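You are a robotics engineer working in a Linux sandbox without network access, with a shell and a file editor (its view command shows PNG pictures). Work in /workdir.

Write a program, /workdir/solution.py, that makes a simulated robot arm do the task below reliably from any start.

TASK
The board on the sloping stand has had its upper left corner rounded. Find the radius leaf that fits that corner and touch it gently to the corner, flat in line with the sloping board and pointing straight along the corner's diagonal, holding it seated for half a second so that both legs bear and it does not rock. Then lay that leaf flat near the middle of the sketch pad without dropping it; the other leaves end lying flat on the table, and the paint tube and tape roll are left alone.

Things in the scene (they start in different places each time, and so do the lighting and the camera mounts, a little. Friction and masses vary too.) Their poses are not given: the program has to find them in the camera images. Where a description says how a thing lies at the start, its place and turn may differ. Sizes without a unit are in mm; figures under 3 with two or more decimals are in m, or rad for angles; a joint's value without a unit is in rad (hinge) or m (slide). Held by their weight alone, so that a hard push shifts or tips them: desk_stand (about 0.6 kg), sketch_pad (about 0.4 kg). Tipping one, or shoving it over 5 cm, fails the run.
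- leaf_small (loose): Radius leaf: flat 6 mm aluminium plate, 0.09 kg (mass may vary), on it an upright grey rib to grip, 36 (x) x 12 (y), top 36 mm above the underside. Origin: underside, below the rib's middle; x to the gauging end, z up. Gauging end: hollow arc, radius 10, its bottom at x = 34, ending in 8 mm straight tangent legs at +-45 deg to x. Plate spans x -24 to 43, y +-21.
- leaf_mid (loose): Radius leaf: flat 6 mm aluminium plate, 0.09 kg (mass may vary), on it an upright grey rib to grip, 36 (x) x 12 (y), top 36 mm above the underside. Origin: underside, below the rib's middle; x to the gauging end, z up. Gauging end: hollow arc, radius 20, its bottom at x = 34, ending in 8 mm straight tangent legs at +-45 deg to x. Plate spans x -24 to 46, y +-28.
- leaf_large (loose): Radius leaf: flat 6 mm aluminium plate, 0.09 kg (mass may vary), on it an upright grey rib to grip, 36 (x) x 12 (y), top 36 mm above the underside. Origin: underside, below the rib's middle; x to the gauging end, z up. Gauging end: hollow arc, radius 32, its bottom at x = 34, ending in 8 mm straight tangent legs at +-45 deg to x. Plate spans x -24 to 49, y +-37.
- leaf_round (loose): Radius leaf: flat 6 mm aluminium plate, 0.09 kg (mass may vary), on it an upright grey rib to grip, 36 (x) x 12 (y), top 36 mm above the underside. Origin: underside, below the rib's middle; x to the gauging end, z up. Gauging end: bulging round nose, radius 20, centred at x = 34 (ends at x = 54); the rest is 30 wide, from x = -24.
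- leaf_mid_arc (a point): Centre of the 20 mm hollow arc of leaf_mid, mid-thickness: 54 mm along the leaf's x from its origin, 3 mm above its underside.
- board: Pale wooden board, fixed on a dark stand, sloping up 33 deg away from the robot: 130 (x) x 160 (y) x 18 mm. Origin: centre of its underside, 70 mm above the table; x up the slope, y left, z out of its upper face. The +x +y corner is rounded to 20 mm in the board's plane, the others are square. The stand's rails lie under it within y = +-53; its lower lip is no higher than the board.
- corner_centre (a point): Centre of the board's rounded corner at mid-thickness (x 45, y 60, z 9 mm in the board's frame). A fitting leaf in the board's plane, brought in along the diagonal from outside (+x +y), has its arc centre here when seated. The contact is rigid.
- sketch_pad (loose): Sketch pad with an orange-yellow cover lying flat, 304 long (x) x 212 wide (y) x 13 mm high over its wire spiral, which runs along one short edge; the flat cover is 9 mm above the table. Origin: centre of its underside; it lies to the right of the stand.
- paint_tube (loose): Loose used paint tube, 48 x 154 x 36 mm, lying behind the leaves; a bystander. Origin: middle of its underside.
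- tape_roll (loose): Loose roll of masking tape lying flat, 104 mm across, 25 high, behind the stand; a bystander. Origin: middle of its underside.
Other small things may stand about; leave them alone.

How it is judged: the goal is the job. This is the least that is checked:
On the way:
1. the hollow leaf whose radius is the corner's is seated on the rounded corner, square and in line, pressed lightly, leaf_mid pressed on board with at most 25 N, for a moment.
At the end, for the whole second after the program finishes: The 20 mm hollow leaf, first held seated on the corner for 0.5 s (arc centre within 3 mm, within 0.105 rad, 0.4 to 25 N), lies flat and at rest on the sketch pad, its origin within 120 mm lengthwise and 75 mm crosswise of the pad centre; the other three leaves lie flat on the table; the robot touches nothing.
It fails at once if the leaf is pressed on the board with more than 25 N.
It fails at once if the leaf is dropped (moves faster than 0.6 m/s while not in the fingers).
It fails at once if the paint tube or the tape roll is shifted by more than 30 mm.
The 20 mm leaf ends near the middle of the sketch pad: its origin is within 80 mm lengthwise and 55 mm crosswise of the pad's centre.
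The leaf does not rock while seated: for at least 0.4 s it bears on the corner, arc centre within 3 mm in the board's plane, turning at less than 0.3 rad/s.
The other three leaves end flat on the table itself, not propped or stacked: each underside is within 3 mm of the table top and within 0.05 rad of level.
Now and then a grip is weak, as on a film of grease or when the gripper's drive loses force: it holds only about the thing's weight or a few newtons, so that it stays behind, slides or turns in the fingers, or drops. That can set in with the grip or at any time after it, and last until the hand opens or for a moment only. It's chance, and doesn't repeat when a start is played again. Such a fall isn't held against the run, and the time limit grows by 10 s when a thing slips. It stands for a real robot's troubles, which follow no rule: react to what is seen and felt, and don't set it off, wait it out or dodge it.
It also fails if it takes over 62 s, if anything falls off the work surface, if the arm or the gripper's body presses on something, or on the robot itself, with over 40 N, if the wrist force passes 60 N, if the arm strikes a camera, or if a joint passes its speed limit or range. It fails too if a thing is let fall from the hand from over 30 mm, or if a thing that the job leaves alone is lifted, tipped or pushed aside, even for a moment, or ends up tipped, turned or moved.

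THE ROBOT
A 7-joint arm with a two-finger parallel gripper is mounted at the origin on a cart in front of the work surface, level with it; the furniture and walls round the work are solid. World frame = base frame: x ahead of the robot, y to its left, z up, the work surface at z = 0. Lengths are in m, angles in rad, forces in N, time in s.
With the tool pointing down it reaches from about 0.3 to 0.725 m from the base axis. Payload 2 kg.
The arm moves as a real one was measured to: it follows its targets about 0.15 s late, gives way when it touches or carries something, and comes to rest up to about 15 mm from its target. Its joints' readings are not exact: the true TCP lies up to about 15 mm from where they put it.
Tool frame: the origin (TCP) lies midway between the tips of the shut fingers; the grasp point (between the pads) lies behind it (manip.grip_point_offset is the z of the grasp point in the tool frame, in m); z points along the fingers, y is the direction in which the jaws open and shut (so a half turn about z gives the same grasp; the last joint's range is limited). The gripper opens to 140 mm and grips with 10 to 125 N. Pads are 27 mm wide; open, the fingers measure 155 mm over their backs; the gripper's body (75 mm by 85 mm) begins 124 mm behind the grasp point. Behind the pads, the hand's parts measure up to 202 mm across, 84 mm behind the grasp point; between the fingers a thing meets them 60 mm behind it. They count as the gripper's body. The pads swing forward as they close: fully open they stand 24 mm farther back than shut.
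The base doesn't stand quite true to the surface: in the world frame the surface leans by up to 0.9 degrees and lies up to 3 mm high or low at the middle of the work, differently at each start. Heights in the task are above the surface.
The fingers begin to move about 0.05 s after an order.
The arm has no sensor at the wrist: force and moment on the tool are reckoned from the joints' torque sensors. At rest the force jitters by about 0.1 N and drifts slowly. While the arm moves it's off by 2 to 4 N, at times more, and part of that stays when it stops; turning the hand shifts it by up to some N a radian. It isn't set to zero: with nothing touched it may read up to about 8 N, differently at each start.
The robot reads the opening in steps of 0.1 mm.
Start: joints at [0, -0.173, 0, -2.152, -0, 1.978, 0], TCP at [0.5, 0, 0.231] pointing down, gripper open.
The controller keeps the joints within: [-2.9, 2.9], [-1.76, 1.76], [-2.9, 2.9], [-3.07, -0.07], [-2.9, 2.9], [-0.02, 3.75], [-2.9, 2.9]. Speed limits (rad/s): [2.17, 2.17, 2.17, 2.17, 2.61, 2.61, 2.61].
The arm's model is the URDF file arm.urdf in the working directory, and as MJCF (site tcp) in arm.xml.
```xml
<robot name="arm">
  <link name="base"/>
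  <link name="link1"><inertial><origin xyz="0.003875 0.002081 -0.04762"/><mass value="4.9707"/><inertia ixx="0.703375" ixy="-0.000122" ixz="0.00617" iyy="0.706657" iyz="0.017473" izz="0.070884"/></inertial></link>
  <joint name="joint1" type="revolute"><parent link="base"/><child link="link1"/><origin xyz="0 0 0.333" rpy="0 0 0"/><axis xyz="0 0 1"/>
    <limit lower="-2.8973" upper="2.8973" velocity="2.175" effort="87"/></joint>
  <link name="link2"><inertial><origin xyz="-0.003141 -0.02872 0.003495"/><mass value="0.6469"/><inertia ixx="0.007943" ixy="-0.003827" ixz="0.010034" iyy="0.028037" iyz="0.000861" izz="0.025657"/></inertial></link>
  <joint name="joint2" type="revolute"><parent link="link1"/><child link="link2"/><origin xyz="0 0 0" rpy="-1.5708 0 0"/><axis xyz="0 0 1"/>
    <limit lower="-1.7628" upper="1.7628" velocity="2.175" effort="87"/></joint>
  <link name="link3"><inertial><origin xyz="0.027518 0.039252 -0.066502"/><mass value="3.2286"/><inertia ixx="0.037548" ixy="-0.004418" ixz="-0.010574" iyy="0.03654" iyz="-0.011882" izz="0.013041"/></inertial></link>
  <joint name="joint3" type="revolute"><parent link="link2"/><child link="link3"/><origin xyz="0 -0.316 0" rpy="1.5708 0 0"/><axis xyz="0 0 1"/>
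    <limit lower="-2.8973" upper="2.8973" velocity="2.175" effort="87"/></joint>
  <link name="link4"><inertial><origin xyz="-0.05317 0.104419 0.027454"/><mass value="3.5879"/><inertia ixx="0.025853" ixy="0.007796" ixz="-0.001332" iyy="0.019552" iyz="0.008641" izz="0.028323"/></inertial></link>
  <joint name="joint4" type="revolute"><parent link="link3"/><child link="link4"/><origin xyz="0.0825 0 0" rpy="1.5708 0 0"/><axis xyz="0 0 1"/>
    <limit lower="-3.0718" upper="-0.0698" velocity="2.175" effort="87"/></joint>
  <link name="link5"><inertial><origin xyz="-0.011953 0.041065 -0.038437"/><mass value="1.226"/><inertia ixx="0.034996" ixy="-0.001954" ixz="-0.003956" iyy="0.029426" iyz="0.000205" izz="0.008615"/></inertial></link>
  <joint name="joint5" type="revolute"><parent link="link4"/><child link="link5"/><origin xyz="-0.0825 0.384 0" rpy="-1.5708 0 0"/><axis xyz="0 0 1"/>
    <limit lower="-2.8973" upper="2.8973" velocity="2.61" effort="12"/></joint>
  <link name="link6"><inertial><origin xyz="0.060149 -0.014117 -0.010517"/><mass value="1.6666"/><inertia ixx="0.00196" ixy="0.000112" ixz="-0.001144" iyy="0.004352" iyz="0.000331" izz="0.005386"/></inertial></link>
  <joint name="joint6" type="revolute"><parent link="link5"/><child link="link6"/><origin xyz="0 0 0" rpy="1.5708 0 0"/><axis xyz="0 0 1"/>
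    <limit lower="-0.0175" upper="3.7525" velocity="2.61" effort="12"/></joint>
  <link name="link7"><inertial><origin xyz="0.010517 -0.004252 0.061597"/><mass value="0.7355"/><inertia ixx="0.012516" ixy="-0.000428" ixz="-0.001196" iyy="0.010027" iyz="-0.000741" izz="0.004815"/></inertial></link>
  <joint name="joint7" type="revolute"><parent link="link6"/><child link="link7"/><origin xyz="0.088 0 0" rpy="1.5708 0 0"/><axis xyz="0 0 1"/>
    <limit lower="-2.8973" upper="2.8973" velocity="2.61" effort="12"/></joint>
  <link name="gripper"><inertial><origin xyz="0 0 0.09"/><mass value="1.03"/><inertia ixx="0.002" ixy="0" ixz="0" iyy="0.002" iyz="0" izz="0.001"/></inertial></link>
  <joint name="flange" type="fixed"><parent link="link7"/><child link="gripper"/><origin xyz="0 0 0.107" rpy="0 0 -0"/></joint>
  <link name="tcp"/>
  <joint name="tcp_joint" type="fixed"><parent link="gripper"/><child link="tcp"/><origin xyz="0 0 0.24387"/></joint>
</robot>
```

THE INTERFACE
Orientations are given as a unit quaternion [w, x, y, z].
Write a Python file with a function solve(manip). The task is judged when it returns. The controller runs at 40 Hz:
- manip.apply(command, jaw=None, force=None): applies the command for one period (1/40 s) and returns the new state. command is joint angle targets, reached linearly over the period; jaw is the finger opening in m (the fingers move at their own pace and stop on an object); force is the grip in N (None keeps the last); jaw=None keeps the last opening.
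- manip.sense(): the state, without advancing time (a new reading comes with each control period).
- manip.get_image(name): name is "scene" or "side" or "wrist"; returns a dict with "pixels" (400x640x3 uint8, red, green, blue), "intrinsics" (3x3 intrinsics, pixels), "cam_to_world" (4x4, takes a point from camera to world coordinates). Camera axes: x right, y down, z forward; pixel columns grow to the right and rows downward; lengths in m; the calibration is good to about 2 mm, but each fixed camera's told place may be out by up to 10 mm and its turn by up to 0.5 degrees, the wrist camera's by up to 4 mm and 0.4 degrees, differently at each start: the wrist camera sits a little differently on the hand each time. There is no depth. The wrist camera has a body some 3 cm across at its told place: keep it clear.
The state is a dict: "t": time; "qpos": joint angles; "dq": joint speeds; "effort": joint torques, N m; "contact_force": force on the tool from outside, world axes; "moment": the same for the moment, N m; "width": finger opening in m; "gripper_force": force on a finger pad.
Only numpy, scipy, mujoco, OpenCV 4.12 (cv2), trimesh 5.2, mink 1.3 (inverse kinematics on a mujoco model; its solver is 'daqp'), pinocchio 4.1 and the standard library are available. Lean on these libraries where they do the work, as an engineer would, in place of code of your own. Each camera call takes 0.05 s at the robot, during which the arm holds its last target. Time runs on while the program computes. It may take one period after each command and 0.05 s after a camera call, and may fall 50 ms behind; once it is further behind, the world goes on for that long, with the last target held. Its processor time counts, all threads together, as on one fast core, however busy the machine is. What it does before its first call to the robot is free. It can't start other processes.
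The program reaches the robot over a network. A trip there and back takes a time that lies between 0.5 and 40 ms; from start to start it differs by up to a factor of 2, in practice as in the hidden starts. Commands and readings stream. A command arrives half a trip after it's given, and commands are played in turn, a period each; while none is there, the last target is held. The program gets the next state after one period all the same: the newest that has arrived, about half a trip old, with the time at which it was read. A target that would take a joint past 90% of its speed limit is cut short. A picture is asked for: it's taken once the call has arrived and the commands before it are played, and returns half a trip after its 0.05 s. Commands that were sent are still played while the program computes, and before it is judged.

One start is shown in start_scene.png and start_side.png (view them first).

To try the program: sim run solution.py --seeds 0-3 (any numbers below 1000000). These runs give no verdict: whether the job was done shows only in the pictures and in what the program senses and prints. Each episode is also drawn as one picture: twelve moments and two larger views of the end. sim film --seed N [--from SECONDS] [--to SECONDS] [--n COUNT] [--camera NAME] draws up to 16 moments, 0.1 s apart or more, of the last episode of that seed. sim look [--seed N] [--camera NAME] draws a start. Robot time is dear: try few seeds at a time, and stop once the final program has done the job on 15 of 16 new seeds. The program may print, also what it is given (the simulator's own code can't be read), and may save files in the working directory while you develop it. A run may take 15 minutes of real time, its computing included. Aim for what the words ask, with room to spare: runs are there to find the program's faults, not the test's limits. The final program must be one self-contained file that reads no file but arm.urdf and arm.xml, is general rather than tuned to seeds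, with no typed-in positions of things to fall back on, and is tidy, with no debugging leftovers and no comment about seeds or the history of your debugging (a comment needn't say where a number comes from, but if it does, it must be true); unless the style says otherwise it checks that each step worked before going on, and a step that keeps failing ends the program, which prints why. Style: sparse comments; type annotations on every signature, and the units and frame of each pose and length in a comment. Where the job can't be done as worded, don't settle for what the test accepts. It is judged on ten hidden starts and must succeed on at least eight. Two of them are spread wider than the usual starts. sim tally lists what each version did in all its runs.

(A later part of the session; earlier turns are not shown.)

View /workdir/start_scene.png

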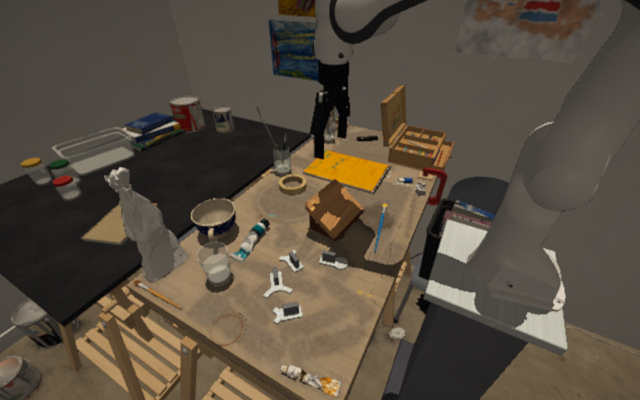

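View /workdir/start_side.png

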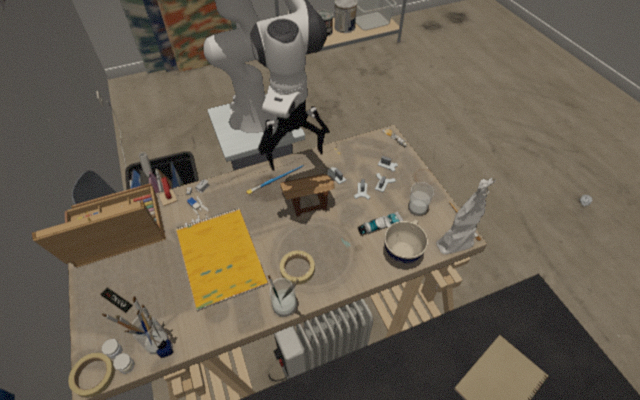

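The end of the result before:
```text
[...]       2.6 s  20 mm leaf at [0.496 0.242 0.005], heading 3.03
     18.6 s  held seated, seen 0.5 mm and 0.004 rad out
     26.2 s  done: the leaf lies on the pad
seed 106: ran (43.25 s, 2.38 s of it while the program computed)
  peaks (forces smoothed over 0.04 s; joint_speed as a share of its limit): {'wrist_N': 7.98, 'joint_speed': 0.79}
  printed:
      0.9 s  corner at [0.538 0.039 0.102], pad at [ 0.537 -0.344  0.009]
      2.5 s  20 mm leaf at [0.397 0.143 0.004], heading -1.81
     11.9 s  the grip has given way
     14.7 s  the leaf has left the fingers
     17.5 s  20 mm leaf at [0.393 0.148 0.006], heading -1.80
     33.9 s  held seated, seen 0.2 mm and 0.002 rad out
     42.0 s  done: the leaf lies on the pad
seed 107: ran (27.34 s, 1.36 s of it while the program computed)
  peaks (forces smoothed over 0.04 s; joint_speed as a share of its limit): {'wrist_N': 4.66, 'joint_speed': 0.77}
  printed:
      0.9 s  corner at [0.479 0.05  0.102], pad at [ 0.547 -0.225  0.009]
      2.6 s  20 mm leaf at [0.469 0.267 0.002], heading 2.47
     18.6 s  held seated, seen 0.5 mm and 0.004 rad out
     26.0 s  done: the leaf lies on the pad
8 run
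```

```bash
cd /workdir; ls -t pics | head -9; sim film --seed 106 --from 11 --to 17 --n 12 --camera scene; python - <<'E'
import cv2,glob,numpy as np
r=[cv2.imread(glob.glob('pics/film_*_%d.png'%s)[0])[675:] for s in range(100,108)]
cv2.imwrite('pics/a.png',cv2.resize(np.vstack([np.hstack(r[i:i+2]) for i in range(0,8,2)]),None,fx=.82,fy=.82,interpolation=cv2.INTER_AREA))
E
```

View /workdir/pics/a.png

View /workdir/pics/part_3_106.png

```text
film_42_107.png
film_42_106.png
film_42_105.png
film_42_104.png
film_42_103.png
film_42_102.png
film_42_101.png
film_42_100.png
part_2_20.png
picture: /workdir/pics/part_3_106.png
```

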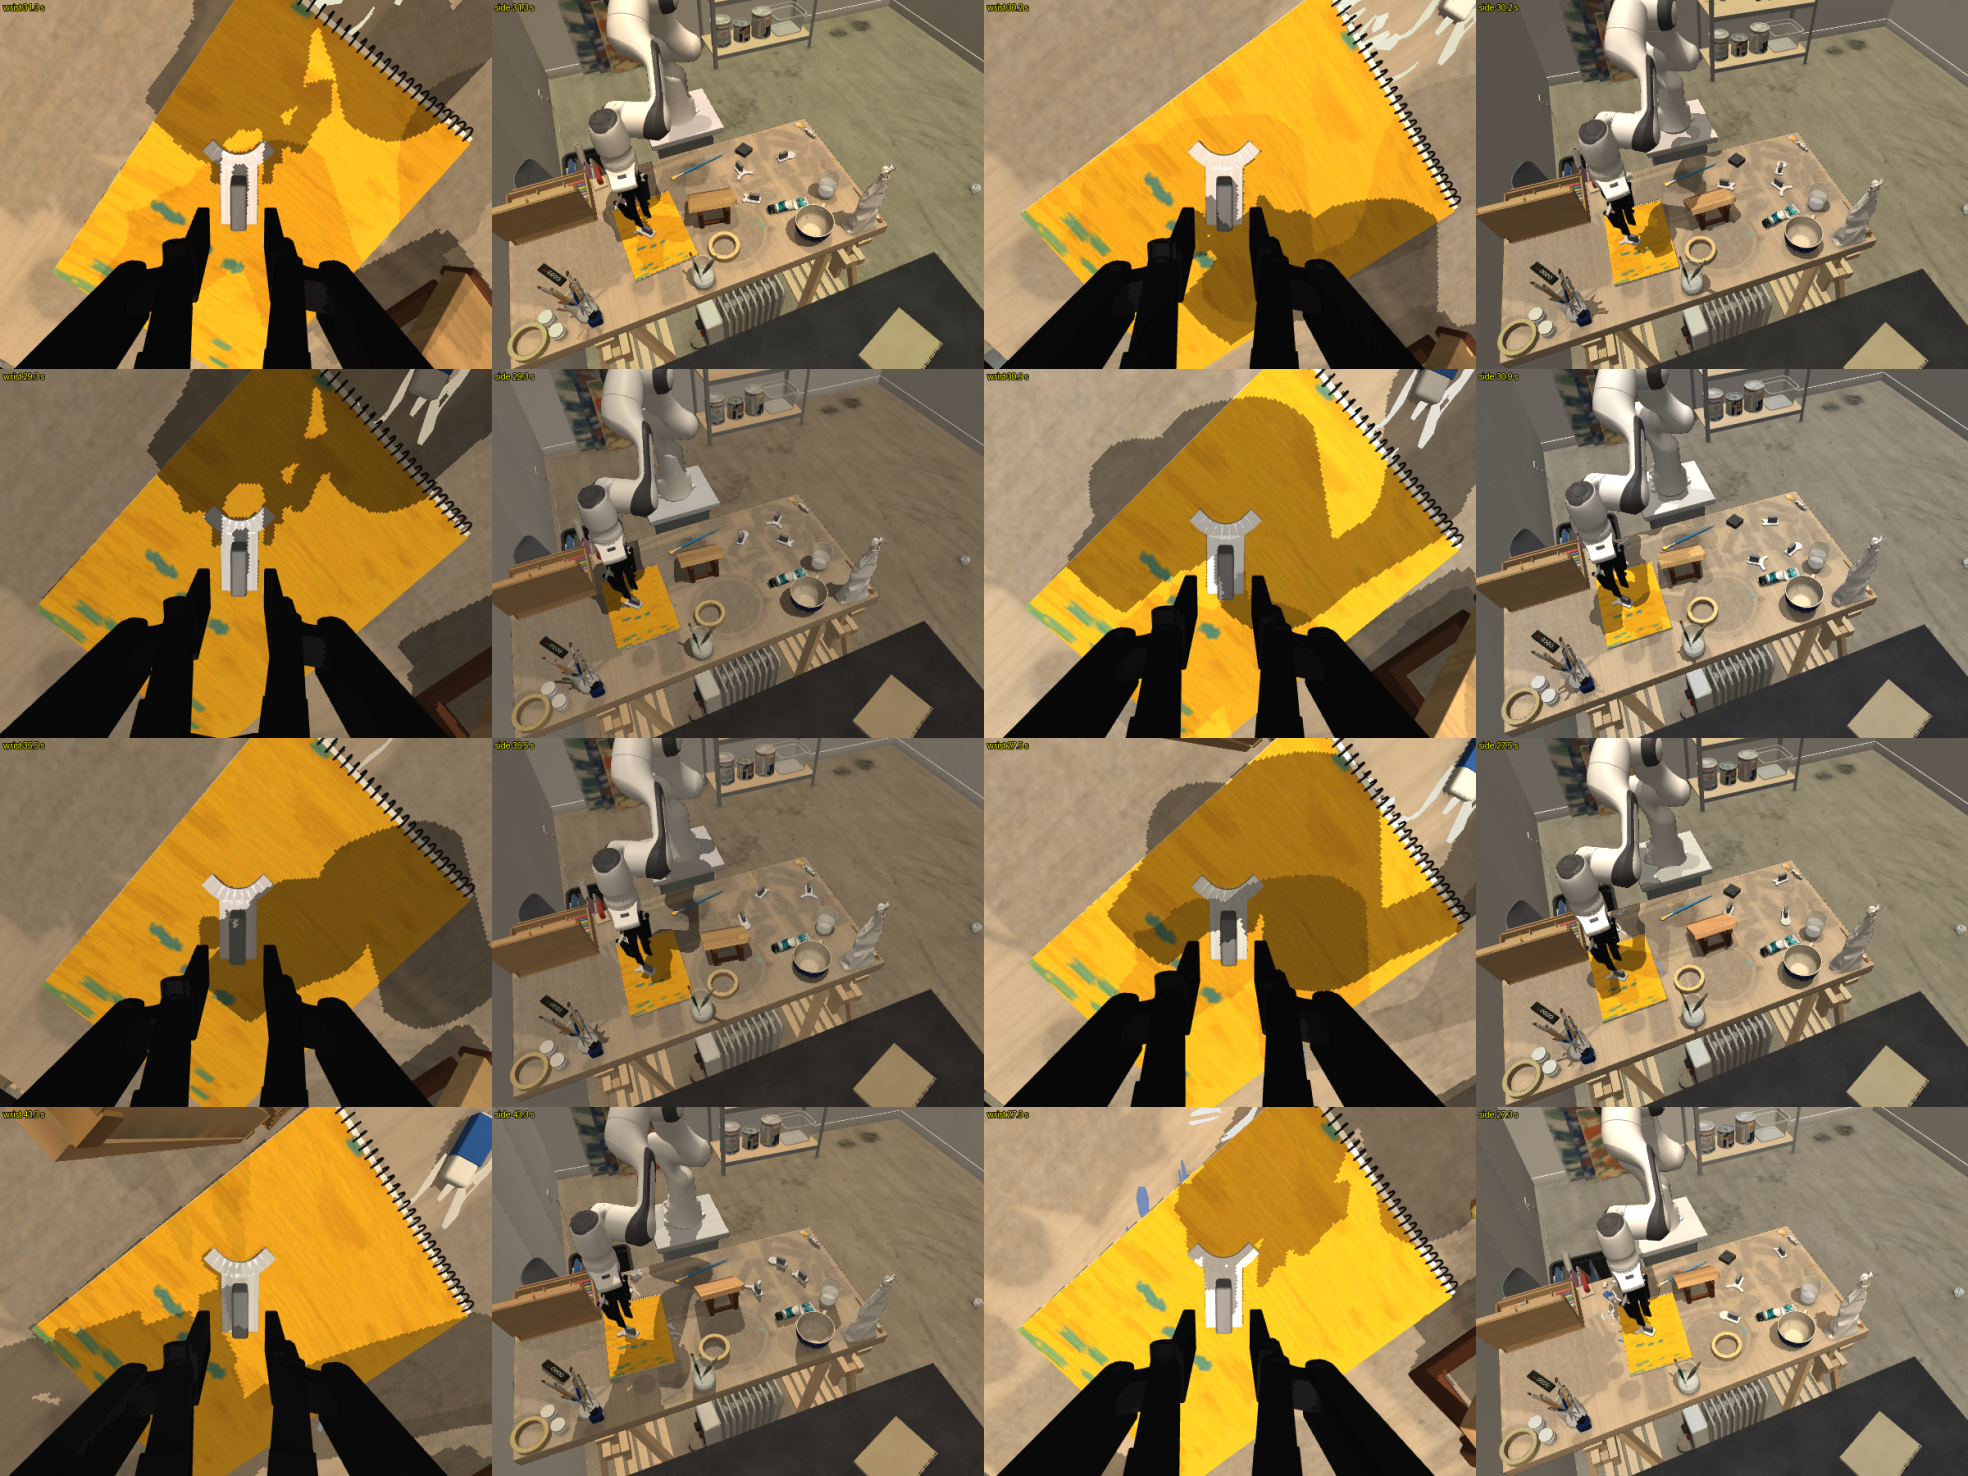

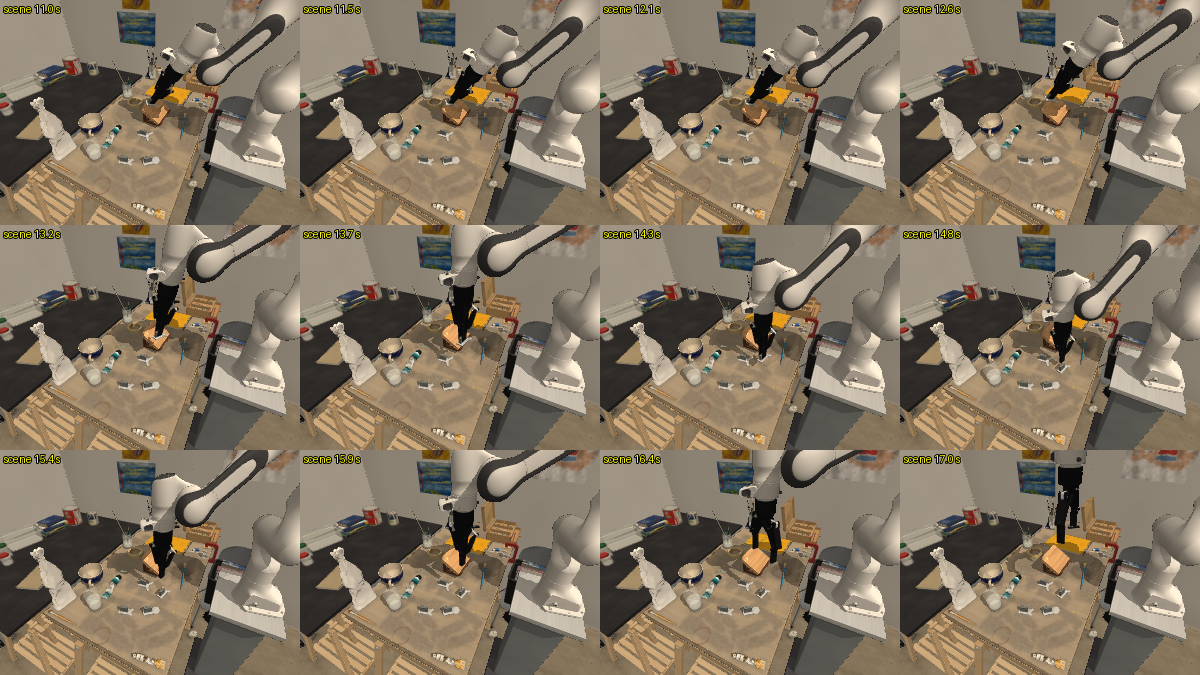

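```bash
cd /workdir; python - <<'E'
import pickle,cv2,numpy as np
log,ims=pickle.load(open('data/probe_0.pkl','rb'))
a=cv2.resize(ims[0][1]['pixels'][70:220,340:490],None,fx=6,fy=6,interpolation=cv2.INTER_CUBIC); b=cv2.resize(ims[1][1]['pixels'][130:280,20:220],None,fx=6,fy=6,interpolation=cv2.INTER_CUBIC)
cv2.imwrite('pics/a.png',np.hstack([a,b])[...,::-1])
E
```

View /workdir/pics/a.png

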